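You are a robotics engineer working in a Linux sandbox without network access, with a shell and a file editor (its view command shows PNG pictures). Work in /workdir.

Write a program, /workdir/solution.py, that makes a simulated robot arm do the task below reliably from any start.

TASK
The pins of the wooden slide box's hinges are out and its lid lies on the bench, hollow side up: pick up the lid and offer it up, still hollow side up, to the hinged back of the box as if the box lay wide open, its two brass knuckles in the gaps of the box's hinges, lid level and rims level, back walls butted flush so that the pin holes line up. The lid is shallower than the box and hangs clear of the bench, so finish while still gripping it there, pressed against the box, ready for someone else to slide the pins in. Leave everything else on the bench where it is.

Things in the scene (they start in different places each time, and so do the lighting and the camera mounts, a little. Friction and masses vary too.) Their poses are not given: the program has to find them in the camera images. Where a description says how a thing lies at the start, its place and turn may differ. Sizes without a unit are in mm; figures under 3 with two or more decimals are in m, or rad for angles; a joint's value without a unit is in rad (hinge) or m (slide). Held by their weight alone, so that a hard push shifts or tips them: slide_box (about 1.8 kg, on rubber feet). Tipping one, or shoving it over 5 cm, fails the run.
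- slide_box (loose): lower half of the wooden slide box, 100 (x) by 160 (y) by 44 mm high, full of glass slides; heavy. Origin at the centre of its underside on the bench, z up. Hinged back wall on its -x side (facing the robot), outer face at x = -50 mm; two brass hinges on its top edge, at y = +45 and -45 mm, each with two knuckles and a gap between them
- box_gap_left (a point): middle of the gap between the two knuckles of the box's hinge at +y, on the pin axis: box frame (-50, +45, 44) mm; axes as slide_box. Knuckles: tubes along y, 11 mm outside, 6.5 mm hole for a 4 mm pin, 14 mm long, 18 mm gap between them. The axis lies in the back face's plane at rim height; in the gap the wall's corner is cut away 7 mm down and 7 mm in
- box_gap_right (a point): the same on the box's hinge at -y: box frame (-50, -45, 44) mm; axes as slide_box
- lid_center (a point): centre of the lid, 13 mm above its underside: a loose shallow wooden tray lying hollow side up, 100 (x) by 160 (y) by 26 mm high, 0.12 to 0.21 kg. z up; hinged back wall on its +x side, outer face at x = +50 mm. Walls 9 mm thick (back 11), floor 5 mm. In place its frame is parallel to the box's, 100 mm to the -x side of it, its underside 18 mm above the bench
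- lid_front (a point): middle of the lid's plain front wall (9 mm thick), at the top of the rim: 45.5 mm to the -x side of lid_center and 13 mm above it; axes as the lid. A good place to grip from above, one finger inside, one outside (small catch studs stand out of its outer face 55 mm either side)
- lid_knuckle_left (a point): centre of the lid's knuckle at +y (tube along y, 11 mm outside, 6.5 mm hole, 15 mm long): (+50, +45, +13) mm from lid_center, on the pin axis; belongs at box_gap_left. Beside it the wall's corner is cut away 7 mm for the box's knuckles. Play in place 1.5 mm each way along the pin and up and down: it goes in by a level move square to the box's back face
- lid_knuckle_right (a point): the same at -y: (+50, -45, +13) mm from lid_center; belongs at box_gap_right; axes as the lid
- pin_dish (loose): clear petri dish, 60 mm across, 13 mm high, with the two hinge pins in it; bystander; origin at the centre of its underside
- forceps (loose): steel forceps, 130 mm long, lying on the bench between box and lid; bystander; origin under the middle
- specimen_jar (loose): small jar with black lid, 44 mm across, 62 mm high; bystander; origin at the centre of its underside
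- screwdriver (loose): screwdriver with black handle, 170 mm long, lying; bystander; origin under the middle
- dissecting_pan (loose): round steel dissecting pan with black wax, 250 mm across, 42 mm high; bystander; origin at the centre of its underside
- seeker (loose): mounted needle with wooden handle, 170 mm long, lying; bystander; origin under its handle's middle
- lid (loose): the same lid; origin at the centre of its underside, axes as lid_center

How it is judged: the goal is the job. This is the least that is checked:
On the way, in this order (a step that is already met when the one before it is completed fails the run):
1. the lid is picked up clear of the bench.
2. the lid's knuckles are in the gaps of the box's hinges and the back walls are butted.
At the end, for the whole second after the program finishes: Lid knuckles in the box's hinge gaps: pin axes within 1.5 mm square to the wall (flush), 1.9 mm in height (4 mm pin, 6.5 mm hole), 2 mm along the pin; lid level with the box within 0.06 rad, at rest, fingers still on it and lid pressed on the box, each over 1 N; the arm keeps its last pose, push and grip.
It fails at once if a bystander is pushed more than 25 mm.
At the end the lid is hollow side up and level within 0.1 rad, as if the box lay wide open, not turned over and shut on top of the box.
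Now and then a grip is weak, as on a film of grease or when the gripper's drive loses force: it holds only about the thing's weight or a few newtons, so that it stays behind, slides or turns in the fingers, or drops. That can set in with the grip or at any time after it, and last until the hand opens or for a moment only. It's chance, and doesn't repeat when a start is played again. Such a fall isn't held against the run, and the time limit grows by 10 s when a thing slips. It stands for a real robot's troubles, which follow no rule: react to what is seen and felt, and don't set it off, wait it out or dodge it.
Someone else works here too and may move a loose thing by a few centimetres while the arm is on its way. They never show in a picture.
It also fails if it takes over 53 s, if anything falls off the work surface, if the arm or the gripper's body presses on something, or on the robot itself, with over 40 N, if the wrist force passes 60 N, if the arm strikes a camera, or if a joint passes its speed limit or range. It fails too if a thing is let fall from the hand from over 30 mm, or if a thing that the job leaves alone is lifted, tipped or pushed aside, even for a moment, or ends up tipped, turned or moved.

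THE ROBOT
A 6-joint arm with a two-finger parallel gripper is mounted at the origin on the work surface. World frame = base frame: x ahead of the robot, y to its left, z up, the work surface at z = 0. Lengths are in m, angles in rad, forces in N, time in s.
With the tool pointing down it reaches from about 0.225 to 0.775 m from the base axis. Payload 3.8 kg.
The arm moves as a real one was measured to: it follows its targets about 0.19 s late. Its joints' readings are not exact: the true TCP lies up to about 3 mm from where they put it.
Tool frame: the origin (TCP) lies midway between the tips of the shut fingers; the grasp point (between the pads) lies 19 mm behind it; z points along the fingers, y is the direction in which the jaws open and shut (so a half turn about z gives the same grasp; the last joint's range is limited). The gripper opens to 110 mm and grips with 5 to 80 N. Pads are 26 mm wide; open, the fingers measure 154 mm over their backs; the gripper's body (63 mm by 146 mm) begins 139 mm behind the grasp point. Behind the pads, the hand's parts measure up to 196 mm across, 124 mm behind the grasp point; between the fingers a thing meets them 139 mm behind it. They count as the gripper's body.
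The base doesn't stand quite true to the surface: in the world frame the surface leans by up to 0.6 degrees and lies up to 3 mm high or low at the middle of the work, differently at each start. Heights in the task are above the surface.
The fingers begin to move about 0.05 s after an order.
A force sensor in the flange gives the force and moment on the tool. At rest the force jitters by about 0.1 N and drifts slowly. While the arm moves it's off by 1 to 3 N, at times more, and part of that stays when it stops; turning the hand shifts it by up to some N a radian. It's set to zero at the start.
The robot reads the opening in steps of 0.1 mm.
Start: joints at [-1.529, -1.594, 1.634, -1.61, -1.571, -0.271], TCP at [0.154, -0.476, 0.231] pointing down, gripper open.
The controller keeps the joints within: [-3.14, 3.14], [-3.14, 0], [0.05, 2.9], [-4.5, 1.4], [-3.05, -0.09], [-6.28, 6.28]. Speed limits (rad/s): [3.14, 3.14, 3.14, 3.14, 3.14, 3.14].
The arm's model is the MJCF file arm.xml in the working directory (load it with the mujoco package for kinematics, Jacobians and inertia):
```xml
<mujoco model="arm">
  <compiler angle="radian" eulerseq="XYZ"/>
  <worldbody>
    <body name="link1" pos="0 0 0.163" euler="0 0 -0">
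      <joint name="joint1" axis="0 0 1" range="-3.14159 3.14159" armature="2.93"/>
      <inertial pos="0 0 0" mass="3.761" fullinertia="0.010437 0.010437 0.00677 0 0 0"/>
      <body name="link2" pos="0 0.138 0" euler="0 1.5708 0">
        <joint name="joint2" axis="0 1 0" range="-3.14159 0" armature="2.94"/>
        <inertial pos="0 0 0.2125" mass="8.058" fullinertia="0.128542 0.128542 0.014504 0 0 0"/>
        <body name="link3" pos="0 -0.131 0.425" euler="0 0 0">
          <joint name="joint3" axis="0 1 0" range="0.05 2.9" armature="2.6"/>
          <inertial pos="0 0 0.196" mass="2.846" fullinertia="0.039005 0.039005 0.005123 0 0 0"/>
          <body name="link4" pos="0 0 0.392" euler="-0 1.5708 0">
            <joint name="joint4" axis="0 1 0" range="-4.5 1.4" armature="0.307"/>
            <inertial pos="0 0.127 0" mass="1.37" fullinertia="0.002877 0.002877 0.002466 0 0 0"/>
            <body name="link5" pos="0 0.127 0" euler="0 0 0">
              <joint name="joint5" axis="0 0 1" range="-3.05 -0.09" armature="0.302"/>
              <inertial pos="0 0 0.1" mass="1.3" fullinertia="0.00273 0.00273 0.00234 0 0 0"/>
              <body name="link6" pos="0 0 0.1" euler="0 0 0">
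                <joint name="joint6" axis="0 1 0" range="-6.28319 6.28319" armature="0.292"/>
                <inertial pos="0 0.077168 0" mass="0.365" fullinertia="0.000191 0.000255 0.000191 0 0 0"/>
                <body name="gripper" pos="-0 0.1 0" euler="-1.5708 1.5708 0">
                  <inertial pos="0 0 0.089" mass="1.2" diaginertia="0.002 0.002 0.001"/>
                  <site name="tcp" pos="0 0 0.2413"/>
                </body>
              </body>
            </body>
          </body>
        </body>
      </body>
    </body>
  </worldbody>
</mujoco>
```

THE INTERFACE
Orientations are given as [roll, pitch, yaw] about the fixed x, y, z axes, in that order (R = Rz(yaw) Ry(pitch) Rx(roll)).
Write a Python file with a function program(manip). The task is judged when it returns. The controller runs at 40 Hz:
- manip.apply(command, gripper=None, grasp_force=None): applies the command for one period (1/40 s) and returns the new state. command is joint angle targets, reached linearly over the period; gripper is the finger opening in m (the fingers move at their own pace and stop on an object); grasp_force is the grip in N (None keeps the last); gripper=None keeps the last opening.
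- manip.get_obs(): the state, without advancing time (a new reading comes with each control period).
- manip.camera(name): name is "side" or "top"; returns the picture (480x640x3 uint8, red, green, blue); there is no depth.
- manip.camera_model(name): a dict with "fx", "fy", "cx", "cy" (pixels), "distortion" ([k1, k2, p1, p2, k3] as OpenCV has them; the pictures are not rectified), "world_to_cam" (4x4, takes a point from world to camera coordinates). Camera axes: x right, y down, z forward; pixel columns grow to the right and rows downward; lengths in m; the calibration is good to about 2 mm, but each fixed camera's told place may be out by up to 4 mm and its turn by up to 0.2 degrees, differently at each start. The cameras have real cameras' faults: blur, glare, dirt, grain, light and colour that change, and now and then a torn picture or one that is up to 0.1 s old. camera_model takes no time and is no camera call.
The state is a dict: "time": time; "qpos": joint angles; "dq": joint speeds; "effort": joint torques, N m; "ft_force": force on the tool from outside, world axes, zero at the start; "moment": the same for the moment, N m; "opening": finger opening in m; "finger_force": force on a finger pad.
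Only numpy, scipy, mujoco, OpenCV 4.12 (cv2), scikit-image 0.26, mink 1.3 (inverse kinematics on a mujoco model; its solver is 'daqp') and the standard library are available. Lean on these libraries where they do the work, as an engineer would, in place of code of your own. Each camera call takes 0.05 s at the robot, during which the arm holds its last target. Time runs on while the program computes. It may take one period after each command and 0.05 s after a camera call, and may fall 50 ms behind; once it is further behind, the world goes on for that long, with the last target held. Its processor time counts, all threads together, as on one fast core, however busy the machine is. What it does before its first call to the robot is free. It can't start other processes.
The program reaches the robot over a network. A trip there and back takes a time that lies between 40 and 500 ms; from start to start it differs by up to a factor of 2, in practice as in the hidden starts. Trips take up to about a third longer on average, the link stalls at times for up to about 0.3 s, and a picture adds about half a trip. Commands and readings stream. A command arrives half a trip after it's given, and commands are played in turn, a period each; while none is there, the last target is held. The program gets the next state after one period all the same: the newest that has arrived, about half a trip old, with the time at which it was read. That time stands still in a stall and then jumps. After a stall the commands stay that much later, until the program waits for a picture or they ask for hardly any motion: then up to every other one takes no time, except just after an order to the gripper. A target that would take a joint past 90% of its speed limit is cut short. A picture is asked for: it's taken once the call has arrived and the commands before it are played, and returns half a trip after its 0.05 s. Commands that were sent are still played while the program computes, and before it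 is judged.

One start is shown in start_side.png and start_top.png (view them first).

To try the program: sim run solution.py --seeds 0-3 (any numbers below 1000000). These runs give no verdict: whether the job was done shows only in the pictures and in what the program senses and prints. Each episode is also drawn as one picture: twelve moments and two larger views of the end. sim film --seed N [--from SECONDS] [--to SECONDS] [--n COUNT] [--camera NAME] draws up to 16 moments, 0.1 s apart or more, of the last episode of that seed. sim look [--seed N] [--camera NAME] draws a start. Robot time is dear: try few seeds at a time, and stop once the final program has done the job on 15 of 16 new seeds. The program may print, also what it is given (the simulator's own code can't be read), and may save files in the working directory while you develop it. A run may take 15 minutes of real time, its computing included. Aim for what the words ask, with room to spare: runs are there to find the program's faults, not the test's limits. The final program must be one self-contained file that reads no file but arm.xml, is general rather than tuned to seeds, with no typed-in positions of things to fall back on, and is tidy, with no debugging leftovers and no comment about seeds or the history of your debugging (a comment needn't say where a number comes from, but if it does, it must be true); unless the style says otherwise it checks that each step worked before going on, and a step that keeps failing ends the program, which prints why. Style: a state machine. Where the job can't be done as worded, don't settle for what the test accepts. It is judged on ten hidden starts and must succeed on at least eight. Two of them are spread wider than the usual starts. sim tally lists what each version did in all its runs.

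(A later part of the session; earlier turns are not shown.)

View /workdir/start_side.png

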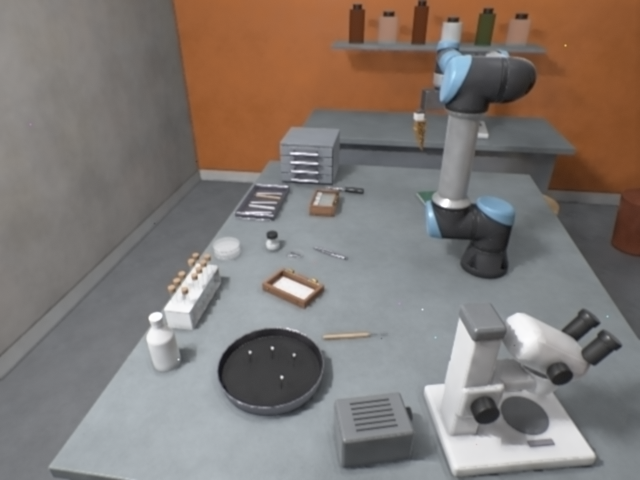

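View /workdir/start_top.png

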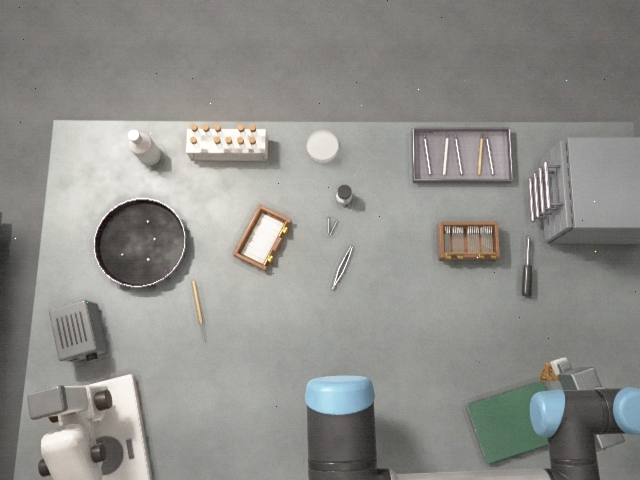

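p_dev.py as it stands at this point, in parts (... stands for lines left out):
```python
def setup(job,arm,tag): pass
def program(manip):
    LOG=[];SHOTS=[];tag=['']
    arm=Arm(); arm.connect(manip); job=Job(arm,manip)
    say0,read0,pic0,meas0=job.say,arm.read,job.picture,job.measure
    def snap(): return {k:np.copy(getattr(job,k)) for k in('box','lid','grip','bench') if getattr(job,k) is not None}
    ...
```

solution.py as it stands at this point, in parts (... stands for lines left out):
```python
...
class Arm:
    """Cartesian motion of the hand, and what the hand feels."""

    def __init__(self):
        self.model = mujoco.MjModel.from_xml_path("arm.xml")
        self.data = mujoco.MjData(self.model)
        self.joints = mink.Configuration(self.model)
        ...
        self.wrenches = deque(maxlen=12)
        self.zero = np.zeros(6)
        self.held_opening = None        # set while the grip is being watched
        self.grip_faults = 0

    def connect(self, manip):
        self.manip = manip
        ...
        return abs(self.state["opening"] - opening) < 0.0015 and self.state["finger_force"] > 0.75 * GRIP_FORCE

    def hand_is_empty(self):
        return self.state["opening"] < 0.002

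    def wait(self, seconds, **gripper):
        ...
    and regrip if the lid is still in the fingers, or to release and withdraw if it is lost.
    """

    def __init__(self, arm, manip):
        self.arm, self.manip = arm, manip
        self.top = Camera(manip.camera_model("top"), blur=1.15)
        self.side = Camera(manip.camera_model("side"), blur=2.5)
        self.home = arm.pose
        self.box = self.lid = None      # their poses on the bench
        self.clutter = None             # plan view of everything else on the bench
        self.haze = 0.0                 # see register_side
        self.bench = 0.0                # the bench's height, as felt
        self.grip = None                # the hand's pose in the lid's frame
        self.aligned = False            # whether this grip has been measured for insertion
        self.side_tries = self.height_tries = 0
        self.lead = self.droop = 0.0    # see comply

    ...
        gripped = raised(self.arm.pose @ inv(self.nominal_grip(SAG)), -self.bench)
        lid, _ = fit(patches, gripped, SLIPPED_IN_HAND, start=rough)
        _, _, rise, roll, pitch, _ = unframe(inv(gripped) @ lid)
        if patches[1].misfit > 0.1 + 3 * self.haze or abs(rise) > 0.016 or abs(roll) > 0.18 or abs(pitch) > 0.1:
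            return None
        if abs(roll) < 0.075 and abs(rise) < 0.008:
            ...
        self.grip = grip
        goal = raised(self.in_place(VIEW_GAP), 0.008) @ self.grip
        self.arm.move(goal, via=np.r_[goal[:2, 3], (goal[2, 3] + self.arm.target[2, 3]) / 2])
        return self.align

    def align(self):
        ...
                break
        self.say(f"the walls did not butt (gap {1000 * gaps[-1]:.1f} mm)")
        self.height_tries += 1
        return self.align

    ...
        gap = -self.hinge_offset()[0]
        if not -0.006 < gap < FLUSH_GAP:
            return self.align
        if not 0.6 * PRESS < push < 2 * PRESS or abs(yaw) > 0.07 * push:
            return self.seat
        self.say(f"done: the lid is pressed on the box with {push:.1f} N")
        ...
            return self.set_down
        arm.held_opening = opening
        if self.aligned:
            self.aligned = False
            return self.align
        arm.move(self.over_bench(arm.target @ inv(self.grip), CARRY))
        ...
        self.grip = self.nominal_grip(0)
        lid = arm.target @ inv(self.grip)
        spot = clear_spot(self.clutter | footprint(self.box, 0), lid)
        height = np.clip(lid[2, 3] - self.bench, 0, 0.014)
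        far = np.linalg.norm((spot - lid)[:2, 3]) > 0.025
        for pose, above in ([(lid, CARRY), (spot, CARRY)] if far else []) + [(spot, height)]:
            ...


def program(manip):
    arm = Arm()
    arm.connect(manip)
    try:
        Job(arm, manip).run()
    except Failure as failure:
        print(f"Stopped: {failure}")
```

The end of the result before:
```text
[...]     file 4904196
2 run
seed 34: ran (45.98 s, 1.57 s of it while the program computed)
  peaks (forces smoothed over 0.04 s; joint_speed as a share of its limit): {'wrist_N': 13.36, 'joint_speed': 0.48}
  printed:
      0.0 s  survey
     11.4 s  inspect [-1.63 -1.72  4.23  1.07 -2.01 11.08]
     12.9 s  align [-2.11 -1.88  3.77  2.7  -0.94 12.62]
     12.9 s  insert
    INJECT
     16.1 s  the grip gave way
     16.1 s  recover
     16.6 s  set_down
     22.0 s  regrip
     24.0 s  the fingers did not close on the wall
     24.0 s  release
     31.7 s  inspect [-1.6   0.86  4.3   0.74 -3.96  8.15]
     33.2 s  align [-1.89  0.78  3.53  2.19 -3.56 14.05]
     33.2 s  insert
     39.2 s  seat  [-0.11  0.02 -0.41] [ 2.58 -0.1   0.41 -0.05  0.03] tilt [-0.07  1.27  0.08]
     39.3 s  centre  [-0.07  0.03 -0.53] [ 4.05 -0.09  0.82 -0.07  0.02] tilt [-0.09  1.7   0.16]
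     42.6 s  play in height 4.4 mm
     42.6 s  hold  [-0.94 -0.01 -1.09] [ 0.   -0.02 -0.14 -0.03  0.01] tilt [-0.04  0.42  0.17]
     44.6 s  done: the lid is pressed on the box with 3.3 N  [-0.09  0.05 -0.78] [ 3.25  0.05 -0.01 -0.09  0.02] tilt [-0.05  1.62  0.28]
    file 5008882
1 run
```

```bash
cd /workdir; sed -i 's/return self.state\["opening"\] < 0.002/return self.state["opening"] < 0.002 or self.state["finger_force"] < 0.5/' p_rob.py; cat p_vis.py p_rob.py > solution.py
mk(){ cat p_vis.py p_rob.py p_dev.py > $1; cat >> $1; }
drop(){ mk $1 <<E
def setup(job,arm,tag):
    m=arm.manip; st=dict(n=0)
    class W:
        def apply(s,q,**g):
            if tag[0]=='$2' or st['n']: st['n']+=1
            if st['n']==$3: g['gripper']=0.03; print('INJECT')
            if st['n']==$3+12: g['gripper']=0.0
            return m.apply(q,**g)
    arm.manip=W()
E
}
drop i3.py centre 25; sim run i3.py --seeds 32-34 | grep -v drawn
```

```text
seed 32: ran (36.77 s, 1.1 s of it while the program computed)
  peaks (forces smoothed over 0.04 s; joint_speed as a share of its limit): {'wrist_N': 9.84, 'joint_speed': 0.69}
  printed:
      0.0 s  survey
     11.6 s  inspect [-2.23  8.36 -1.    4.83  2.09 14.29]
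     13.2 s  align [-2.41  8.59 -0.94  6.83  0.35 12.4 ]
     13.2 s  insert
     19.7 s  seat  [ 0.03  0.07 -0.44] [ 2.77  0.12  0.61  0.05 -0.03] tilt [ 0.19  1.39 -0.02]
     19.8 s  centre  [ 0.06  0.07 -0.55] [ 4.32  0.08  0.97  0.08 -0.02] tilt [ 0.18  1.81 -0.07]
    INJECT
     20.8 s  the grip gave way
     20.8 s  recover
     22.5 s  align [ -4.24   9.99 -13.2   17.67  47.54  10.41]
     22.5 s  insert
     28.4 s  seat  [-1.07  0.13  0.12] [ 2.25  0.61  0.83  0.07 -0.1 ] tilt [0.34 1.23 0.05]
     28.7 s  centre  [-0.97  0.13  0.  ] [ 4.34  0.22  0.71  0.02 -0.07] tilt [ 0.28  1.96 -0.6 ]
     33.4 s  play in height 6.3 mm
     33.4 s  hold  [-1.83  0.1   0.8 ] [0.27 0.02 0.67 0.09 0.01] tilt [ 0.13  0.49 -1.45]
     35.4 s  done: the lid is pressed on the box with 3.8 N  [-0.98  0.14  1.67] [ 3.84 -0.01  0.33 -0.1  -0.03] tilt [ 0.24  1.89 -1.51]
    file 5110994
seed 33: ran (41.11 s, 1.44 s of it while the program computed)
  peaks (forces smoothed over 0.04 s; joint_speed as a share of its limit): {'wrist_N': 34.07, 'joint_speed': 0.63}; upsets: ['lid was moved 18 mm at 3.0 s']
  printed:
      0.0 s  survey
     12.1 s  inspect [-0.86 -0.24  2.5  -1.02 10.8   8.22]
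     13.6 s  align [-0.85  0.09  2.69  3.76 11.85  8.33]
     13.6 s  insert
     19.6 s  seat  [-0.5   0.09 -0.38] [ 2.23  0.35 -0.    0.02 -0.14] tilt [ 0.29  1.14 -0.13]
     19.9 s  centre  [-0.43  0.04 -0.55] [ 4.94 -0.04  0.78 -0.08 -0.06] tilt [ 0.19  1.84 -1.18]
    INJECT
     20.7 s  the grip gave way
     20.7 s  recover
     21.2 s  set_down
     22.2 s  regrip
     26.6 s  inspect [-0.67 -0.49  1.68  1.95  8.5  14.57]
     28.1 s  align [-0.59 -0.49  0.73  3.06  9.09 11.14]
     28.1 s  insert
     34.5 s  seat  [-0.18  0.1  -1.1 ] [ 2.53  0.37  0.5  -0.01 -0.09] tilt [ 0.3   1.21 -0.43]
     34.7 s  centre  [-0.13  0.09 -1.22] [ 4.6   0.3   1.18 -0.01 -0.07] tilt [ 0.28  1.7  -0.64]
     37.7 s  play in height 4.8 mm
     37.7 s  hold  [-1.    0.06 -3.95] [0.32 0.05 0.98 0.04 0.  ] tilt [ 0.15  0.42 -1.16]
     39.7 s  done: the lid is pressed on the box with 3.1 N  [-0.22  0.   -2.76] [ 3.09 -0.35  0.65 -0.1  -0.  ] tilt [ 0.11  1.34 -1.28]
    file 5210995
seed 34: ran (49.23 s, 1.81 s of it while the program computed)
  peaks (forces smoothed over 0.04 s; joint_speed as a share of its limit): {'wrist_N': 9.05, 'joint_speed': 0.66}
  printed:
      0.0 s  survey
     11.4 s  inspect [-1.64 -1.68  4.32  0.81 -1.4   9.92]
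     12.9 s  align [-2.1  -1.89  3.82  3.16 -0.91 12.43]
     12.9 s  insert
     18.8 s  seat  [-0.37  0.01 -0.42] [ 2.63 -0.    0.59 -0.05 -0.03] tilt [-0.06  1.3   0.03]
     18.9 s  centre  [-0.34  0.02 -0.54] [ 4.08 -0.09  0.89 -0.06 -0.02] tilt [-0.09  1.72 -0.01]
    INJECT
     19.7 s  the grip gave way
     19.7 s  recover
     20.2 s  the hand is empty
     20.2 s  release
     21.1 s  withdraw
     24.0 s  survey
     33.6 s  inspect [-2.23  0.4   5.17  0.49 -0.43 11.87]
     35.1 s  align [-2.19  0.43  4.71  0.53 -2.2  13.65]
     35.1 s  insert
     40.9 s  seat  [-0.32  0.01 -0.4 ] [ 2.33  0.02  0.37 -0.09 -0.05] tilt [-0.06  1.22 -0.01]
     41.0 s  centre  [-0.26  0.01 -0.52] [ 3.8  -0.09  0.82 -0.1  -0.05] tilt [-0.09  1.64 -0.07]
     45.9 s  play in height 6.1 mm
     45.9 s  hold  [-1.17 -0.02 -1.11] [-0.01 -0.02  0.25 -0.07  0.01] tilt [-0.06  0.54 -0.41]
     47.9 s  done: the lid is pressed on the box with 3.1 N  [-0.26  0.04  1.44] [ 3.14  0.07  0.27  0.06 -0.  ] tilt [-0.06  1.63 -0.31]
    file 5310998
3 run
```

```bash
cd /workdir; python - <<'E'
def sub(s,a,b):
    assert a in s,a
    return s.replace(a,b)
s=open('p_rob.py').read()
s=sub(s,'''            self.aligned = False
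            return self.align''','''            return self.align''')
s=sub(s,"abs(rise) > 0.016","abs(rise) > 0.011")
s=sub(s,"height = np.clip(lid[2, 3] - self.bench, 0, 0.014)","height = np.clip(lid[2, 3] - self.bench, 0, 0.02)      # the lid may have slid down this far")
s=sub(s,"or abs(yaw) > 0.07 * push:","or abs(yaw) > 0.07 * push or abs(up) > 2.0:")
s=sub(s,'''    def __init__(self):
        self.model = mujoco.MjModel.from_xml_path("arm.xml")''','''    def __init__(self, manip):
        self.manip = manip
        self.model = mujoco.MjModel.from_xml_path("arm.xml")''')
s=sub(s,'''        self.grip_faults = 0

    def connect(self, manip):
        self.manip = manip
''','''        self.grip_faults = 0
''')
s=sub(s,'''    def __init__(self, arm, manip):
        self.arm, self.manip = arm, manip''','''    def __init__(self, manip):
        self.arm, self.manip = Arm(manip), manip''')
s=sub(s,"self.home = arm.pose","self.home = self.arm.pose")
s=sub(s,'''    arm = Arm()
    arm.connect(manip)
    try:
        Job(arm, manip).run()''','''    try:
        Job(manip).run()''')
open('p_rob.py','w').write(s)
s=open('p_dev.py').read().replace("arm=Arm(); arm.connect(manip); job=Job(arm,manip)","job=Job(manip); arm=job.arm"); open('p_dev.py','w').write(s)
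E
cat p_vis.py p_rob.py > solution.py; cat solution.py | sed -n '1,420p'
```

```bash
cd /workdir; sed -n '420,$p' solution.py; awk 'length>120{print FILENAME": "FNR}' solution.py
```

```text
"""Pick up the slide box's lid and hold it against the box's hinges, ready for the pins.

The two cameras find box and lid by fitting a drawn model of each to the pictures. The lid is
gripped by its front wall, measured again next to the box, and put in under force control.

Frames: the "hand" frame is at the TCP with z up and x along the jaws' travel. The frames of box
and lid are at the centre of their undersides. Poses are 4x4 matrices; units are m, rad, N, s.
"""
from collections import Counter, deque

import cv2
import mink
import mujoco
import numpy as np
from scipy.spatial.transform import Rotation

cv2.setNumThreads(1)

# Box and lid
HALF_X, HALF_Y = 0.050, 0.080
BOX_HEIGHT, LID_HEIGHT, LID_FLOOR = 0.044, 0.026, 0.005
WALL, BACK_WALL = 0.009, 0.011
HINGES, KNUCKLE_RADIUS, NOTCH = (-0.045, 0.045), 0.0055, 0.007


# ---------------------------------------------------------------- geometry

def frame(xyz=(0, 0, 0), rpy=(0, 0, 0)):
    pose = np.eye(4)
    pose[:3, :3] = Rotation.from_euler("xyz", rpy).as_matrix()
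    pose[:3, 3] = xyz
    return pose


def unframe(pose):
    """The pose as (x, y, z, roll, pitch, yaw)."""
    return np.r_[pose[:3, 3], Rotation.from_matrix(pose[:3, :3]).as_euler("xyz")]


def inv(pose):
    return np.linalg.inv(pose)


def place(pose, points):
    return np.asarray(points) @ pose[:3, :3].T + pose[:3, 3]


def raised(pose, height):
    return frame((0, 0, height)) @ pose


def wrap(angle):
    return (angle + np.pi) % (2 * np.pi) - np.pi


def rect(xs, ys, z):
    return np.array([[xs[0], ys[0], z], [xs[1], ys[0], z], [xs[1], ys[1], z], [xs[0], ys[1], z]])


def block(xs, ys, zs):
    return np.vstack([rect(xs, ys, z) for z in zs])


def tube(radius, axis, ends):
    turn = np.linspace(0, 2 * np.pi, 12, endpoint=False)
    ring = radius * np.c_[np.cos(turn), np.sin(turn)]
    return np.vstack([np.insert(ring, axis, end, 1) for end in ends])


# ---------------------------------------------------------------- vision

class Tray:
    """Box or lid as convex faces of one colour each, listed in painting order."""

    def __init__(self, height, foot, floor, back, contents, knuckles, notch_half):
        inner_x = sorted([back * (HALF_X - BACK_WALL), -back * (HALF_X - WALL)])
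        outer = rect((-HALF_X, HALF_X), (-HALF_Y, HALF_Y), height)
        inner = rect(inner_x, (WALL - HALF_Y, HALF_Y - WALL), height)
        outward = np.array([[0, -1, 0], [1, 0, 0], [0, 1, 0], [-1, 0, 0]])
        faces = [("floor", inner * [1, 1, 0] + [0, 0, floor], None)]
        faces += [(f"content{i}", quad, None) for i, quad in enumerate(contents)]
        for name, ring, low, sign in (("inside", inner, floor, -1), ("outside", outer, foot, 1)):
            for i in range(4):
                top = ring[[i, (i + 1) % 4]]
                faces.append((f"{name}{i}", np.vstack([top, top * [1, 1, 0] + [0, 0, low]]), sign * outward[i]))
        faces += [("rim", np.vstack([outer[[i - 1, i]], inner[[i - 1, i]]]), None) for i in range(4)]
        edge, cut, inside = back * (HALF_X - np.array([0, NOTCH, BACK_WALL]))
        for y in HINGES:
            faces.append(("notch", rect((cut, edge), (y - notch_half, y + notch_half), height), None))
            faces.append(("leaf", rect((inside, cut), (y - 0.023, y + 0.023), height), None))
            faces += [("brass", tube(KNUCKLE_RADIUS, 1, ends) + [edge, y, height], None) for ends in knuckles]
        self.names = ["bench"] + list(dict.fromkeys(name for name, _, _ in faces))
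        self.points = np.vstack([points for _, points, _ in faces])
        stops = np.cumsum([len(points) for _, points, _ in faces])
        self.faces = [(self.names.index(name), slice(stop - len(points), stop), normal)
                      for (name, points, normal), stop in zip(faces, stops)]
        self.wood = np.array([not name.startswith(("bench", "content")) for name in self.names])
        # Faces that are too small to show their own colour are drawn toward the rim's.
        tie = np.eye(len(self.names))
        tie[:, self.names.index("rim")] -= 1
        tie *= np.where(self.wood, 0.4, 0.1)[:, None]
        self.tie = tie.T @ tie + 1e-3 * np.eye(len(tie))


SLIDES = 0.030      # height at which the box's contents are drawn
BOX = Tray(BOX_HEIGHT, foot=0.004, floor=SLIDES, back=-1,
           contents=[rect(xs, ys, SLIDES) for xs in ((-0.039, -0.02), (-0.02, 0.017), (0.017, 0.038))
                     for ys in ((-0.066, -0.045), (-0.045, 0), (0, 0.045), (0.045, 0.066))],
           knuckles=[(-0.023, -0.009), (0.009, 0.023)], notch_half=0.009)
LID = Tray(LID_HEIGHT, foot=0.0, floor=LID_FLOOR, back=1,
           contents=[rect((-0.037, 0.035), (-0.066, 0.066), LID_FLOOR)],
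           knuckles=[(-0.0075, 0.0075)], notch_half=0.0245)


class Camera:
    def __init__(self, model, blur):
        self.matrix = np.array([[model["fx"], 0, model["cx"]], [0, model["fy"], model["cy"]], [0, 0, 1]])
        self.distortion = np.asarray(model["distortion"], float)
        self.to_camera = np.asarray(model["world_to_cam"], float)
        self.centre = inv(self.to_camera)[:3, 3]
        self.blur = blur                # of the colour, in pixels
        self.shift = np.zeros(2)        # correction of the told calibration, in pixels

    def project(self, points):
        p = place(self.to_camera, np.reshape(points, (-1, 3)))
        xy = p[:, :2] / p[:, 2:]
        x, y = xy.T
        r2 = x * x + y * y
        k1, k2, p1, p2, k3 = self.distortion
        xy = (xy * (1 + r2 * (k1 + r2 * (k2 + r2 * k3)))[:, None]
              + np.c_[2 * p1 * x * y + p2 * (r2 + 2 * x * x), p1 * (r2 + 2 * y * y) + 2 * p2 * x * y])
        return xy @ self.matrix[:2, :2].T + self.matrix[:2, 2] + self.shift

    def covered_by(self, solids):
        """Mask of the pixels that convex solids cover or bleed their colour into."""
        mask = np.zeros((480, 640), np.uint8)
        for points in solids:
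            pixels = np.round(self.project(points).clip(-2000, 2000)).astype(np.int32)
            cv2.fillConvexPoly(mask, cv2.convexHull(pixels), 1)
        size = 2 * round(1 + 1.4 * self.blur) + 1
        return cv2.dilate(mask, cv2.getStructuringElement(cv2.MORPH_ELLIPSE, (size, size))) > 0


class Patch:
    """The colour of a picture around a tray, and the means to draw the tray for comparison."""
    FINE = 5

    def __init__(self, camera, image, solids, tray, pose, margin=12):
        self.camera, self.tray = camera, tray
        pixels = camera.project(place(pose, tray.points))
        self.corner = np.clip(np.floor(pixels.min(0) - margin), 0, [620, 460]).astype(int)
        far = np.clip(np.ceil(pixels.max(0) + margin), self.corner + 20, [640, 480]).astype(int)
        self.size = tuple(far - self.corner)
        window = np.s_[self.corner[1]:far[1], self.corner[0]:far[0]]
        hidden = camera.covered_by(solids)
        self.seen = ~hidden[window]
        around = np.s_[max(self.corner[1] - 40, 0):far[1] + 40:2, max(self.corner[0] - 40, 0):far[0] + 40:2]
        self.colour = chroma(image[window], image[around][~hidden[around]], camera.blur)

    def labels(self, pose, shift=0):
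        pixels = self.camera.project(place(pose, self.tray.points)) + shift - self.corner
        fine = np.round(((pixels + 0.5) * self.FINE - 0.5) * 16).astype(np.int32)
        eye = place(inv(pose), self.camera.centre)
        labels = np.zeros((self.size[1] * self.FINE, self.size[0] * self.FINE), np.uint8)
        for label, part, normal in self.tray.faces:
            if normal is None or normal @ (eye - self.tray.points[part.start]) > 0:
                cv2.fillConvexPoly(labels, cv2.convexHull(fine[part]), label, cv2.LINE_8, 4)
        return labels

    def soften(self, fine):
        small = cv2.resize(fine, self.size, interpolation=cv2.INTER_AREA).astype(np.float32)
        return cv2.GaussianBlur(small, (0, 0), self.camera.blur)

    def draw(self, labels, colours):
        table = np.zeros((2, 256), np.float32)
        table[:, :len(colours)] = colours.T
        return np.dstack([self.soften(cv2.LUT(labels, row)) for row in table])

    def explain(self, pose, shift=0):
        """Fit a colour to each face of the tray at this pose, by robust least squares."""
        labels = self.labels(pose, shift)
        cover = np.dstack([self.soften(cv2.compare(labels, i, cv2.CMP_EQ)) for i in range(len(self.tray.names))]) / 255
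        near = cv2.dilate((cover[..., 0] < 0.5).astype(np.uint8),
                          cv2.getStructuringElement(cv2.MORPH_ELLIPSE, (13, 13))) > 0
        self.used = near & self.seen
        self.cover, colour = cover[self.used], self.colour[self.used]
        weight = np.ones((len(colour), 1))
        for _ in range(3):
            self.solver = np.linalg.solve(self.cover.T @ (self.cover * weight) + self.tray.tie, (self.cover * weight).T)
            self.colours = self.solver @ colour
            self.residual = colour - self.cover @ self.colours
            square = (self.residual ** 2).sum(1, keepdims=True)
            scale = np.median(square) + 1e-6 if len(square) else 1.0
            weight = 1 / (1 + square / (6 * scale))
        # The blur makes neighbouring pixels' errors alike, so each counts for less.
        self.weight = weight / (scale * 2 * np.pi * self.camera.blur ** 2)
        spread = (weight * (colour - colour.mean(0)) ** 2).sum() if len(colour) else 0
        self.misfit = ((weight * square).sum() + 1e-6) / (spread + 1e-6)

    def brassiness(self):
        """How much yellower than the rim the knuckles came out in the last fit."""
        red, blue = self.colours[self.tray.names.index("brass")] - self.colours[self.tray.names.index("rim")]
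        return -blue - 0.6 * red


def chroma(rgb, surroundings, blur):
    """Red and blue colour difference, scaled so that the bench is zero, lit or shaded."""
    luma, red, blue = np.moveaxis(cv2.cvtColor(rgb, cv2.COLOR_RGB2YCrCb) - np.float32([0, 0.5, 0.5]), 2, 0)
    bench = cv2.cvtColor(surroundings[None], cv2.COLOR_RGB2YCrCb)[0] - [0, 0.5, 0.5]
    level = np.median(bench[:, 0]) + 1
    tint = np.median(bench[:, 1:] / (bench[:, :1] + 1), 0)
    return ((np.dstack([red, blue]) - cv2.GaussianBlur(luma, (0, 0), blur)[..., None] * tint) / level).astype(np.float32)


def fit(patches, pose, spread, start=None, rounds=8):
    """Fit a tray to the patches by Gauss-Newton steps, with `pose` as the prior.

    spread is the prior's standard deviation in x, y, z, roll, pitch, yaw (tray's axes) and in the
    picture's column and row; zero holds that value fixed. Returns the pose and the picture shift.
    """
    free = np.flatnonzero(spread)
    probe = np.array([0.002, 0.002, 0.002, 0.03, 0.04, 0.03, 0.7, 0.7])
    prior = np.diag((probe[free] / np.array(spread)[free]) ** 2)
    value = np.zeros(8)
    if start is not None:
        value[:6] = unframe(inv(pose) @ start)

    def at(v):
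        return pose @ frame(v[:3], v[3:6]), v[6:]

    for _ in range(rounds):
        hessian, gradient = prior.copy(), -prior @ (value / probe)[free]
        probes = [(at(value + d), at(value - d)) for d in np.diag(probe / 2)[free]]
        for patch in patches:
            patch.explain(*at(value))
            slopes = np.array([(patch.draw(patch.labels(*up), patch.colours)
                                - patch.draw(patch.labels(*down), patch.colours))[patch.used] for up, down in probes])
            reduced = slopes - patch.cover @ (patch.solver @ slopes)
            hessian += np.einsum("ipc,jpc->ij", reduced * patch.weight, reduced)
            gradient += np.einsum("ipc,pc->i", reduced * patch.weight, patch.residual)
        step = np.linalg.solve(hessian, gradient)
        step /= max(1, abs(step).max() / 3)
        value[free] += step * probe[free]
        if abs(step).max() < 0.08:
            break
    return at(value)


ON_BENCH = (0.02, 0.02, 0, 0, 0, 0.2, 0, 0)
PICTURE_SHIFT = (0, 0, 0, 0, 0, 0, 5, 5)
SLIPPED_IN_HAND = (0.010, 0.015, 0.010, 0.1, 0.03, 0.012, 0, 0)
FIRM_IN_HAND = (0.010, 0.015, 0.001, 0.005, 0.005, 0.012, 0, 0)

CELL = 0.005
PLAN_X, PLAN_Y = np.meshgrid(np.arange(0.12, 0.88, CELL), np.arange(-0.64, 0.64, CELL), indexing="ij")


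def plan_view(camera, image, height):
    """The picture resampled on a grid over the arm's reach."""
    pixels = camera.project(np.dstack([PLAN_X, PLAN_Y, np.full(PLAN_X.shape, height)]))
    return cv2.remap(cv2.GaussianBlur(image, (0, 0), 0.8), pixels.reshape(*PLAN_X.shape, 2).astype(np.float32),
                     None, cv2.INTER_LINEAR, borderMode=cv2.BORDER_REPLICATE)


def kernel_axes(yaw, radius):
    """Coordinates, along a turned tray's axes, of the cells of a filter kernel for the plan view."""
    u, v = np.meshgrid(*[np.arange(-radius, radius + 1) * CELL] * 2, indexing="ij")
    return u * np.cos(yaw) + v * np.sin(yaw), v * np.cos(yaw) - u * np.sin(yaw)


def footprint(pose, margin):
    """The cells of the plan view within `margin` of a tray."""
    x, y, _ = np.moveaxis(place(inv(pose), np.dstack([PLAN_X, PLAN_Y, 0 * PLAN_X])), 2, 0)
    return (abs(x) < HALF_X + margin) & (abs(y) < HALF_Y + margin)


def find_clutter(camera, image):
    """The cells of the plan view that show anything but plain bench."""
    grey = plan_view(camera, image, 0.0).mean(2)
    detail = abs(cv2.GaussianBlur(grey, (0, 0), 0.7) / (cv2.GaussianBlur(grey, (0, 0), 2.5) + 1e-3) - 1)
    return detail > max(0.035, 5 * np.median(detail))


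def clear_spot(clutter, pose):
    """The nearest place where the lid, turned as in `pose`, lies clear of the clutter."""
    yaw = unframe(pose)[5]
    a, b = kernel_axes(yaw, 30)
    room = (a > -HALF_X - 0.04) & (a < HALF_X + 0.025) & (abs(b) < HALF_Y + 0.025)
    cost = 0.02 * cv2.filter2D(np.float32(clutter), -1, np.float32(room))
    cost += np.hypot(PLAN_X - pose[0, 3], PLAN_Y - pose[1, 3])
    cost[(PLAN_X < 0.25) | (abs(np.hypot(PLAN_X, PLAN_Y) - 0.5) > 0.17)] = np.inf
    return frame((PLAN_X.flat[cost.argmin()], PLAN_Y.flat[cost.argmin()], 0), (0, 0, yaw))


def find_rims(camera, image):
    """Rough poses of the two most rim-like wooden rectangles on the bench."""
    plan = plan_view(camera, image, LID_HEIGHT)
    red, green, blue = np.moveaxis(plan / (np.median(plan, (0, 1)) + 1), 2, 0)
    wood = np.clip((red - blue) / (red + green + blue + 0.15), -0.02, 0.25)
    best, best_yaw = np.full(wood.shape, -1.0), np.zeros(wood.shape)
    for yaw in np.arange(-np.pi / 2, np.pi / 2, np.pi / 24):
        a, b = kernel_axes(yaw, 22)
        sides = []
        for out, beside in [(s * a - HALF_X, abs(b) < HALF_Y) for s in (-1, 1)] + \
                           [(s * b - HALF_Y, abs(a) < HALF_X) for s in (-1, 1)]:
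            on, off = beside & (abs(out + 0.005) < 0.005), beside & (abs(out - 0.011) < 0.005)
            sides.append(cv2.filter2D(wood, -1, (on / on.sum() - off / off.sum()).astype(np.float32)))
        score = np.min(sides, 0) + 0.5 * np.mean(sides, 0)
        best_yaw[score > best] = yaw
        best = np.maximum(best, score)
    poses = []
    for _ in range(2):
        peak = best.argmax()
        poses.append(frame((PLAN_X.flat[peak], PLAN_Y.flat[peak], 0), (0, 0, best_yaw.flat[peak])))
        best[footprint(poses[-1], 0.035)] = -1
    return poses


def search(views, solids, tray, pose, reach, turn):
    """Rough pose of a tray that may have moved, by correlating its drawing with the visible pixels."""
    steps = np.arange(-reach, reach + 1e-6, 0.003)
    offsets = np.stack(np.meshgrid(steps, steps, [0]), -1).reshape(-1, 3)
    yaws = np.linspace(-turn, turn, 2 * round(turn / 0.08) + 1)
    scores = np.zeros((len(yaws), len(offsets)))
    for camera, image in views:
        shifts = camera.project(pose[:3, 3] + offsets) - camera.project(pose[:3, 3])
        pad = int(abs(shifts).max()) + 2
        small, large = Patch(camera, image, [], tray, pose), Patch(camera, image, solids, tray, pose, 12 + pad)
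        wood = cv2.GaussianBlur(large.colour[..., 0] - large.colour[..., 1], (0, 0), 0.7)
        if large.seen.mean() < 0.1:
            continue
        seen = large.seen.astype(np.float32)
        wood = np.clip(wood / (np.percentile(wood[large.seen], 99) + 1e-3), 0, 1) * seen
        where = (shifts + small.corner - large.corner).astype(np.float32)[None]
        for i, yaw in enumerate(yaws):
            drawn = small.soften(np.float32(tray.wood)[small.labels(pose @ frame(rpy=(0, 0, yaw)))])
            gain = (2 * cv2.matchTemplate(wood, drawn, cv2.TM_CCORR)
                    - 0.7 * cv2.matchTemplate(seen, drawn ** 2, cv2.TM_CCORR))
            scores[i] += cv2.remap(gain, where, None, cv2.INTER_LINEAR)[0]
    i, j = np.unravel_index(scores.argmax(), scores.shape)
    return frame(offsets[j]) @ pose @ frame(rpy=(0, 0, yaws[i]))


def identify(camera, image, solids):
    """Poses of box and lid from the top picture. The knuckles tell which is which, and their backs."""
    readings = []
    for rough in find_rims(camera, image):
        readings.append([])
        for tray, turn in ((BOX, 0), (LID, 0), (LID, np.pi)):
            pose = rough @ frame(rpy=(0, 0, turn))
            patch = Patch(camera, image, solids, tray, pose)
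            pose, _ = fit([patch], pose, ON_BENCH, rounds=3)
            patch.explain(pose)
            readings[-1].append((patch.brassiness(), pose))
    pairs = [(a[0], lid) for a, b in (readings, readings[::-1]) for lid in b[1:]]
    box, lid = max(pairs, key=lambda pair: pair[0][0] + pair[1][0])
    return box[1], lid[1]


# ---------------------------------------------------------------- arm

DT = 1 / 40
HAND_TO_TOOL = np.array([[0, 1, 0], [1, 0, 0], [0, 0, -1.0]])
OPEN, GRIP_FORCE = 0.046, 80


class Slip(Exception):
    """The fingers no longer hold the lid as they should."""


class Arm:
    """Cartesian motion of the hand, and what the hand feels."""

    def __init__(self, manip):
        self.manip = manip
        self.model = mujoco.MjModel.from_xml_path("arm.xml")
        self.data = mujoco.MjData(self.model)
        self.joints = mink.Configuration(self.model)
        self.task = mink.FrameTask("tcp", "site", position_cost=1.0, orientation_cost=0.3)
        self.wrenches = deque(maxlen=12)
        self.zero = np.zeros(6)
        self.held_opening = None        # set while the grip is being watched
        self.grip_faults = 0
        self.read(manip.get_obs())
        self.joints.update(self.state["qpos"])
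        self.target = self.previous = self.pose

    def read(self, state):
        self.state = state
        self.wrenches.append(np.r_[state["ft_force"], state["moment"]])
        self.data.qpos[:] = state["qpos"]
        mujoco.mj_kinematics(self.model, self.data)
        self.pose = frame(self.data.site("tcp").xpos)
        self.pose[:3, :3] = self.data.site("tcp").xmat.reshape(3, 3) @ HAND_TO_TOOL

    def step(self, target=None, **gripper):
        """One control period. Raises Slip if a watched grip has changed."""
        self.previous = self.target
        if target is not None:
            self.target = target
            rotation = mink.SO3.from_matrix(target[:3, :3] @ HAND_TO_TOOL)
            self.task.set_target(mink.SE3.from_rotation_and_translation(rotation, target[:3, 3]))
            for _ in range(2):
                self.joints.integrate_inplace(mink.solve_ik(self.joints, [self.task], 1.0, "daqp", 1e-8), 1.0)
        self.read(self.manip.apply(self.joints.q, **gripper))
        self.grip_faults = self.grip_faults + 1 if self.held_opening and not self.grips_firmly(self.held_opening) else 0
        if self.grip_faults == 3:
            raise Slip

    def grips_firmly(self, opening):
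        return abs(self.state["opening"] - opening) < 0.0015 and self.state["finger_force"] > 0.75 * GRIP_FORCE

    def hand_is_empty(self):
        return self.state["opening"] < 0.002 or self.state["finger_force"] < 0.5

    def wait(self, seconds, **gripper):
        for _ in range(round(seconds / DT)):
            self.step(**gripper)

    def settle(self):
```

```text
    def settle(self):
        """Wait until the arm has caught up with its target."""
        for _ in range(40):
            self.step()
            if np.linalg.norm((self.pose - self.target)[:3, 3]) < 0.0008 and abs(self.state["dq"]).max() < 0.01:
                break

    def wrist_turn(self, goal, turn):
        """How far the last joint turns on the way to `goal`, if the hand turns by `turn`."""
        return np.arctan2(goal[1, 3], goal[0, 3]) - np.arctan2(self.target[1, 3], self.target[0, 3]) - turn

    def turn_to(self, goal, period=2 * np.pi):
        """The least turn to the yaw of `goal`, give or take `period`, that the last joint's range allows."""
        turns = wrap(unframe(goal)[5] - unframe(self.target)[5]) + period * np.arange(-2, 3)
        return min((turn for turn in turns if abs(self.joints.q[5] + self.wrist_turn(goal, turn)) < 5.8),
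                   key=lambda turn: abs(self.wrist_turn(goal, turn)))

    def move(self, goal, speed=0.25, via=None, **gripper):
        """Minimum-jerk move, straight or bent toward the point `via`."""
        start, end, turn = unframe(self.target), unframe(goal), self.turn_to(goal)
        end[5] = start[5] + turn
        middle = (start + end) / 2
        if via is not None:
            middle[:3] = via
        length = np.linalg.norm((middle - start)[:3]) + np.linalg.norm((end - middle)[:3])
        seconds = max(length / speed, abs(self.wrist_turn(goal, turn)) / 1.15, 2.6 * np.sqrt(length), 0.15)
        for u in np.linspace(0, 1, round(seconds / DT) + 1)[1:]:
            s = u ** 3 * (10 - 15 * u + 6 * u * u)
            now = (1 - s) ** 2 * start + 2 * s * (1 - s) * middle + s * s * end
            self.step(frame(now[:3], now[3:]), **gripper)

    def brake(self):
        """Bring an interrupted move to a smooth stop."""
        last = unframe(inv(self.previous) @ self.target)
        for share in np.linspace(0.9, 0, 8):
            self.step(self.target @ frame(share * last[:3], share * last[3:]))

    def creep(self, speed, lead):
        """One period up (or down), never more than `lead` ahead of the hand, which bounds a touch's force."""
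        self.go_to_height(np.clip(self.target[2, 3] + speed * DT, self.pose[2, 3] - lead, self.pose[2, 3] + lead))

    def go_to_height(self, height):
        self.step(raised(self.target, height - self.target[2, 3]))

    def tare(self):
        self.zero = np.mean(list(self.wrenches)[-8:], 0)

    def wrench(self, axes, samples=2):
        """Force and moment since the last tare, in the axes of a given frame."""
        return (np.mean(list(self.wrenches)[-samples:], 0) - self.zero).reshape(2, 3) @ axes[:3, :3]

    def solids(self):
        """Convex hulls of the arm, for masking it in the pictures."""
        solids = []
        for name, axis, ends, radius in (
                ("link2", 2, (-0.06, 0.485), 0.062), ("link3", 1, (-0.06, 0.20), 0.062),
                ("link3", 2, (0, 0.392), 0.043), ("link4", 1, (-0.055, 0.127), 0.042),
                ("link5", 2, (-0.055, 0.10), 0.042), ("link6", 1, (-0.055, 0.11), 0.042)):
            body = self.data.body(name)
            solids.append(tube(radius, axis, ends) @ body.xmat.reshape(3, 3).T + body.xpos)
        solids.append(place(self.pose, block((-0.073, 0.073), (-0.032, 0.032), (0.155, 0.24))))
        for side in (-1, 1):
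            finger = [block(side * (self.state["opening"] / 2 + np.array([0, thickness])), (-half, half), [z])
                      for z, thickness, half in ((0, 0.005, 0.010), (0.06, 0.026, 0.014), (0.15, 0.043, 0.016))]
            solids.append(place(self.pose, np.vstack(finger)))
        return solids


# ---------------------------------------------------------------- the job

HINGE = np.array([HALF_X, 0, LID_HEIGHT])       # middle of the pin axis in the lid's frame
TIP_CLEARANCE = 0.0007                  # between the inner fingertip and the lid's floor
GRIP_POINT = (WALL / 2 - HALF_X, 0, LID_FLOOR + TIP_CLEARANCE)
SENSOR_BEHIND, SENSOR_ABOVE = 0.0955, 0.322     # the point that moments refer to, from HINGE
SAG = 0.013                             # typical droop of the lid in the fingers
HOVER, CARRY = 0.065, 0.078             # how far the hand rises to pass over the things on the bench
VIEW_GAP, START_GAP = 0.045, 0.0135     # between the back walls, for measuring and for starting in
FLUSH_GAP = 0.0028                      # the most that the measured gap can be with the walls butted
PRESS = 3.2                             # about half of what makes the box slide
FAST_LEAD, SLOW_LEAD = 0.0014, 0.0006   # see Job.comply
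SIDE_TRIMS = (0, 0.0022, -0.0022, 0.0044, -0.0044)
HEIGHT_TRIMS = (0, -0.004, 0.004)


class Failure(Exception):
    """A step that keeps failing."""


def deadband(value, width):
    return value - np.clip(value, -width, width)


class Job:
    """The state machine. Each state is a method that returns the next state, or None when done.

    The way through: survey, approach, grasp, lift, carry, inspect, align, insert, seat, centre, hold.
    A blocked insertion goes back to insert or align. After a slip, recover leads on to set_down
    and regrip if the lid is still in the fingers, or to release and withdraw if it is lost.
    """

    def __init__(self, manip):
        self.arm, self.manip = Arm(manip), manip
        self.top = Camera(manip.camera_model("top"), blur=1.15)
        self.side = Camera(manip.camera_model("side"), blur=2.5)
        self.home = self.arm.pose
        self.box = self.lid = None      # their poses on the bench
        self.clutter = None             # plan view of everything else on the bench
        self.haze = 0.0                 # see register_side
        self.bench = 0.0                # the bench's height, as felt
        self.grip = None                # the hand's pose in the lid's frame
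        self.aligned = False            # whether this grip has been measured for insertion
        self.side_tries = self.height_tries = 0
        self.lead = self.droop = 0.0    # see comply

    def run(self):
        state, visits = self.survey, Counter()
        while state:
            name = state.__name__
            visits[name] += 1
            if visits[name] > (10 if name == "insert" else 6):
                raise Failure(f"the step '{name}' keeps failing")
            self.say(name)
            try:
                state = state()
            except Slip:
                self.say("the grip gave way")
                state = self.recover

    def say(self, text):
        print(f"{self.arm.state['time']:5.1f} s  {text}")

    # ---- where things are

    def in_place(self, gap=0.0):
        """Where the lid belongs, or `gap` short of that."""
        return self.box @ frame((-2 * HALF_X - gap, 0, BOX_HEIGHT - LID_HEIGHT))

    def over_bench(self, lid, height):
        """The hand's pose that holds the lid level at `height`, at the place and yaw of `lid`."""
        x, y, _, _, _, yaw = unframe(lid)
        return frame((x, y, self.bench + height), (0, 0, yaw)) @ self.grip

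    def held_lid(self):
        return self.arm.pose @ inv(self.grip)

    def hinge_offset(self):
        """Offset of the lid's pin axis from the box's, in the box's axes."""
        return place(inv(self.in_place()) @ self.held_lid(), HINGE) - HINGE

    # ---- looking

    def picture(self, name, count):
        """The median of several pictures, which is rid of a torn one."""
        return np.median([self.manip.camera(name) for _ in range(count)], 0).astype(np.float32)

    def views(self, count):
        return [(self.top, self.picture("top", count)), (self.side, self.picture("side", count))]

    def register_side(self, image, solids, tray, pose):
        """Make the side camera agree with the top camera near a tray that lies on the bench.

        The misfit that remains tells how hazy the picture is there.
        """
        patch = Patch(self.side, image, solids, tray, pose)
        self.side.shift += fit([patch], pose, PICTURE_SHIFT)[1]
        self.haze = min(patch.misfit, 0.2)

    def measure(self, count):
        """Measure the box and the held lid in the same pictures, so that camera errors cancel.

        Returns the hand's pose in the lid's frame, or None if the lid is not seen as it should be.
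        """
        self.arm.settle()
        views, expected = self.views(count), self.held_lid()
        solids = self.arm.solids() + [place(expected, LID.points)]
        box = search(views[:1], solids, BOX, self.box, 0.06, 0.3)
        patch = Patch(*views[0], solids, BOX, box)
        box, _ = fit([patch], box, ON_BENCH)
        if patch.misfit > 0.3:
            return None
        self.box = box
        self.register_side(views[1][1], solids, BOX, box)
        solids = self.arm.solids() + [place(box, BOX.points)]
        rough = search(views, solids, LID, expected, 0.024, 0)
        patches = [Patch(*view, solids, LID, rough) for view in views]
        # The cameras' frame has the bench at height zero.
        gripped = raised(self.arm.pose @ inv(self.nominal_grip(SAG)), -self.bench)
        lid, _ = fit(patches, gripped, SLIPPED_IN_HAND, start=rough)
        _, _, rise, roll, pitch, _ = unframe(inv(gripped) @ lid)
        if patches[1].misfit > 0.1 + 3 * self.haze or abs(rise) > 0.011 or abs(roll) > 0.18 or abs(pitch) > 0.1:
            return None
        if abs(roll) < 0.075 and abs(rise) < 0.008:
            lid, _ = fit(patches, gripped, FIRM_IN_HAND, start=lid)
        return inv(lid) @ self.arm.pose

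    def nominal_grip(self, sag):
        """The hand's pose in the lid's frame, keeping the half turn that it has now."""
        return frame(GRIP_POINT, (0, -sag, 0)) @ frame(rpy=(0, 0, 0 if self.grip[0, 0] > 0 else np.pi))

    # ---- feeling

    def feel_down(self, slow_below):
        """Lower the hand until it touches; the height of the touch, or None."""
        arm = self.arm
        arm.wait(0.2)
        arm.tare()
        for _ in range(round(8 / DT)):
            arm.creep(-0.022, 0.0022 if arm.target[2, 3] < slow_below else 0.005)
            if arm.wrench(np.eye(4))[0, 2] > 2.5:
                return arm.pose[2, 3]
            if arm.pose[2, 3] < LID_FLOOR - 0.016:
                break
        return None

    def contact(self):
        """What the box does to the lid at HINGE: push, sideways and upward force, roll and yaw torque.

        The level forces are taken from the moments, which are far less noisy.
        """
        force, moment = self.arm.wrench(self.box, 4)
        push = (moment[1] + SENSOR_BEHIND * force[2]) / SENSOR_ABOVE
        side = moment[0] / SENSOR_ABOVE
        return push, side, force[2], moment[0] - SENSOR_ABOVE * force[1], moment[2] - SENSOR_BEHIND * side

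    def lag(self):
        """How far the hand's target is ahead of the hand, toward the box."""
        return self.box[:3, 0] @ (self.arm.target - self.arm.pose)[:3, 3]

    def comply(self, give=True):
        """One period of pressing on the box, giving way to whatever else the lid feels.

        The target is kept a small lead ahead of the measured hand (beyond its droop at rest).
        That makes a slow advance while the lid is free and a bounded push once it is not,
        whatever the delay.
        """
        push, side, up, roll, yaw = self.contact()
        most = FAST_LEAD if self.hinge_offset()[0] < -0.0035 else SLOW_LEAD
        self.lead = np.clip(self.lead + 0.0002 * (PRESS - push) * DT, 0.0001, most)
        rates = give * DT * np.array([
            0, np.clip(0.0005 * deadband(side, 0.25), -0.002, 0.002),
            np.clip(0.003 * deadband(up, 0.6), -0.004, 0.004),
            np.clip(0.1 * deadband(roll, 0.3), -0.03, 0.03), 0, np.clip(0.045 * deadband(yaw, 0.02), -0.02, 0.02)])
        rates[0] = self.lead + self.droop - self.lag()
        pivot = frame(HINGE)
        self.arm.step(self.arm.target @ inv(self.grip) @ pivot @ frame(rates[:3], rates[3:]) @ inv(pivot) @ self.grip)
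        return push, yaw

    def back_off(self, gap):
        """Pull the lid straight back from the box, if it is nearer than `gap`."""
        offset = self.hinge_offset()
        if -gap < offset[0] < 0.02 and abs(offset[1]) < HALF_Y:
            self.arm.move(frame(-self.box[:3, 0] * (gap + offset[0] + self.lag())) @ self.arm.target)

    # ---- states

    def survey(self):
        """Find box and lid with the arm out of the way."""
        top, solids = self.picture("top", 3), self.arm.solids()
        self.box, lid = identify(self.top, top, solids)
        solids.append(place(self.box, BOX.points))
        patch = Patch(self.top, top, solids, LID, lid)
        self.lid, _ = fit([patch], lid, ON_BENCH)
        if patch.misfit > 0.35:
            self.say("no lid lying hollow side up is to be seen")
            return self.survey
        self.register_side(self.picture("side", 1), solids, LID, self.lid)
        self.clutter = find_clutter(self.top, top) & ~footprint(self.lid, 0.02)
        return self.approach

    def approach(self):
        """Hover over the lid's front wall, look where the lid is now, and come down to its rim."""
        arm = self.arm
        turn = arm.turn_to(self.lid @ frame(GRIP_POINT), np.pi)
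        self.grip = frame(GRIP_POINT, (0, 0, unframe(arm.target)[5] + turn - unframe(self.lid)[5]))
        goal = self.over_bench(self.lid, HOVER)
        via = 0.75 * goal[:3, 3] + 0.25 * arm.target[:3, 3]
        via[2] = max(goal[2, 3], arm.target[2, 3])
        arm.move(goal, 0.35, via, gripper=OPEN)
        arm.settle()
        solids = arm.solids() + [place(self.box, BOX.points)]
        for count in (1, 3):
            views = self.views(count)
            lid = search(views, solids, LID, self.lid, 0.06, 0.4)
            patches = [Patch(*view, solids, LID, lid) for view in views]
            lid, _ = fit(patches, lid, ON_BENCH)
            if patches[1].misfit < 0.04 + 1.5 * self.haze:
                self.lid = lid
                if np.linalg.norm((self.over_bench(lid, HOVER) - arm.target)[:3, 3]) > 0.008:
                    arm.move(self.over_bench(lid, HOVER))
                arm.move(self.over_bench(lid, LID_HEIGHT + 0.002))
                return self.grasp
        self.say("the lid is not where it was")
        return self.withdraw

    def grasp(self):
        """Feel for the lid's floor with the inner finger, then close on the front wall."""
        arm = self.arm
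        floor = self.feel_down(self.bench + LID_FLOOR + 0.004)
        if floor is None:
            self.say("the fingers did not meet the lid's floor")
            return self.release
        arm.go_to_height(floor + TIP_CLEARANCE)
        arm.wait(0.3)
        for _ in range(round(1.2 / DT)):
            arm.step(gripper=0.0, grasp_force=GRIP_FORCE)
            if arm.state["opening"] < WALL:
                break
        arm.wait(0.25)
        if not 0.003 < arm.state["opening"] < WALL + 0.001:
            self.say("the fingers did not close on the wall")
            return self.release
        if not arm.grips_firmly(arm.state["opening"]):
            self.say("the grip is weak")
            return self.regrip
        if floor - LID_FLOOR < 0.009:       # any higher, and the lid lay on top of something
            self.bench = floor - LID_FLOOR
        arm.held_opening = arm.state["opening"]
        self.aligned, self.side_tries, self.height_tries = False, 0, 0
        return self.lift

    def lift(self):
        """Lift the lid. If it stays behind, the fingers shut and the watch on the grip notices."""
        arm = self.arm
        if (footprint(self.lid, 0.008) & footprint(self.box, 0.008)).any():
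            away = (self.lid - self.box)[:3, 3]
            arm.move(frame(0.02 * away / np.linalg.norm(away) + (0, 0, 0.004)) @ arm.target)
        arm.move(raised(arm.target, CARRY))
        self.grip = self.nominal_grip(SAG)
        return self.carry

    def carry(self):
        """Carry the lid round to the back of the box, on a path that bends toward the robot."""
        arm = self.arm
        goal = self.over_bench(self.in_place(VIEW_GAP), CARRY)
        via = (goal[:3, 3] + arm.target[:3, 3]) / 2
        via[0] = min(goal[0, 3], arm.target[0, 3])
        arm.move(goal, 0.25, via)
        return self.inspect

    def inspect(self):
        """Before coming down, see where the box is now and how the lid sits in the fingers."""
        grip = self.measure(1)
        if grip is None:
            grip = self.measure(3)
        if grip is None:
            self.say("the lid does not sit well in the fingers")
            return self.set_down
        self.grip = grip
        goal = raised(self.in_place(VIEW_GAP), 0.008) @ self.grip
        self.arm.move(goal, via=np.r_[goal[:2, 3], (goal[2, 3] + self.arm.target[2, 3]) / 2])
        return self.align

    def align(self):
        """Measure the lid against the box at nearly its final height."""
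        self.back_off(VIEW_GAP - 0.005)
        grip = self.measure(3)
        if grip is None:
            self.say("the lid does not sit well in the fingers")
            return self.set_down
        crept = np.linalg.norm(place(inv(grip), HINGE) - place(inv(self.grip), HINGE))
        if self.aligned and crept > 0.004:
            self.say("the lid has slid in the fingers")
            return self.set_down
        self.grip, self.aligned = grip, True
        return self.insert

    def insert(self):
        """Slide the knuckles level into the gaps until the walls butt."""
        arm = self.arm
        trim = (0, SIDE_TRIMS[self.side_tries % len(SIDE_TRIMS)], HEIGHT_TRIMS[self.height_tries % len(HEIGHT_TRIMS)])
        arm.move(self.in_place(START_GAP) @ frame(trim) @ self.grip)
        arm.settle()
        arm.wait(0.25)
        arm.tare()
        self.lead, self.droop = FAST_LEAD, self.lag()
        gaps = deque([-self.hinge_offset()[0]], maxlen=round(1.2 / DT))
        for _ in range(round(10 / DT)):
            meshed = gaps[-1] < 0.007
            push, _ = self.comply(give=meshed)
            gaps.append(-self.hinge_offset()[0])
            stuck = len(gaps) == gaps.maxlen and gaps[0] - gaps[-1] < 0.0003
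            if push > 0.6 * PRESS and gaps[-1] < FLUSH_GAP:
                return self.seat
            if not meshed and (push > 3.5 or stuck):
                self.say("knuckle meets knuckle")
                self.side_tries += 1
                self.back_off(START_GAP)
                return self.insert if self.side_tries % 3 else self.align
            if stuck or gaps[-1] < -0.006:
                break
        self.say(f"the walls did not butt (gap {1000 * gaps[-1]:.1f} mm)")
        self.height_tries += 1
        return self.align

    def seat(self):
        """Press the lid home, turning it until both ends of the wall share the push."""
        steady = 0
        for _ in range(round(4.0 / DT)):
            push, yaw = self.comply()
            steady = steady + 1 if push > 0.7 * PRESS and abs(yaw) < 0.03 * push else 0
            if steady == 6:
                return self.centre
        self.say("the lid does not lie flat against the box")
        return self.align

    def centre(self):
        """Feel for both ends of the knuckles' play in height, which proves the mesh, and go midway."""
        arm = self.arm
        self.back_off(0.0007 - self.hinge_offset()[0])
        arm.wait(0.5)
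        start, ends = arm.pose[2, 3], []
        for sign in (1, -1):
            while -sign * arm.wrench(self.box, 4)[0, 2] < 1.3:
                if sign * (arm.pose[2, 3] - start) > 0.008:
                    self.say("the knuckles are not held by their notches")
                    arm.move(raised(arm.target, start - arm.target[2, 3]))
                    return self.set_down
                arm.creep(sign * 0.0035, 0.0016)
            ends.append(arm.pose[2, 3])
            arm.go_to_height(ends[-1] - sign * 0.0005)
        arm.move(raised(arm.target, np.mean(ends) - arm.target[2, 3]))
        arm.wait(0.2)
        self.say(f"play in height {1000 * (ends[0] - ends[1]):.1f} mm")
        return self.hold

    def hold(self):
        """Press again, and check that the lid rests flush with a steady push."""
        for _ in range(round(1.5 / DT)):
            self.comply(give=False)
        self.arm.wait(0.5)
        push, _, up, _, yaw = self.contact()
        gap = -self.hinge_offset()[0]
        if not -0.006 < gap < FLUSH_GAP:
            return self.align
        if not 0.6 * PRESS < push < 2 * PRESS or abs(yaw) > 0.07 * push or abs(up) > 2.0:
            return self.seat
        self.say(f"done: the lid is pressed on the box with {push:.1f} N")
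        return None

    def recover(self):
        """After a slip: go on if the grip is as it was, else put the lid down or look for it."""
        arm = self.arm
        opening, arm.held_opening = arm.held_opening, None
        arm.brake()
        arm.wait(0.3)
        if arm.hand_is_empty():
            self.say("the hand is empty")
            return self.release
        if not arm.grips_firmly(opening):
            return self.set_down
        arm.held_opening = opening
        if self.aligned:
            return self.align
        arm.move(self.over_bench(arm.target @ inv(self.grip), CARRY))
        return self.carry

    def set_down(self):
        """Put the lid on a clear piece of bench, for a fresh grip."""
        arm = self.arm
        arm.held_opening = None
        self.back_off(VIEW_GAP - 0.005)
        self.grip = self.nominal_grip(0)
        lid = arm.target @ inv(self.grip)
        spot = clear_spot(self.clutter | footprint(self.box, 0), lid)
        height = np.clip(lid[2, 3] - self.bench, 0, 0.02)      # the lid may have slid down this far
        far = np.linalg.norm((spot - lid)[:2, 3]) > 0.025
        for pose, above in ([(lid, CARRY), (spot, CARRY)] if far else []) + [(spot, height)]:
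            arm.move(self.over_bench(pose, above))
            if arm.hand_is_empty():
                return self.release
        touch = self.feel_down(np.inf)
        if touch is None:
            return self.release
        arm.go_to_height(touch)
        self.lid = spot
        return self.regrip

    def regrip(self):
        """Let go of the lid where it lies, keeping its wall between the fingers."""
        self.arm.step(gripper=OPEN)
        self.arm.go_to_height(self.arm.target[2, 3] + 0.0025)
        self.arm.wait(0.4)
        return self.grasp

    def release(self):
        """Open and rise. Grip again from here if the lid should still be under the hand."""
        arm = self.arm
        arm.held_opening = None
        arm.wait(0.3, gripper=OPEN)
        under_hand = arm.target @ inv(self.grip)
        arm.move(raised(arm.target, max(self.bench + GRIP_POINT[2] + HOVER - arm.target[2, 3], 0)))
        return self.approach if np.linalg.norm((under_hand - self.lid)[:2, 3]) < 0.03 else self.withdraw

    def withdraw(self):
        """Take the arm out of the cameras' view of the bench."""
        arm = self.arm
        yaw = unframe(arm.target)[5] + arm.wrist_turn(self.home, 0)
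        arm.move(frame(self.home[:3, 3], (0, 0, yaw)), 0.4, np.r_[arm.target[:2, 3], self.home[2, 3]])
        arm.settle()
        return self.survey


def program(manip):
    try:
        Job(manip).run()
    except Failure as failure:
        print(f"Stopped: {failure}")
solution.py: 212
```

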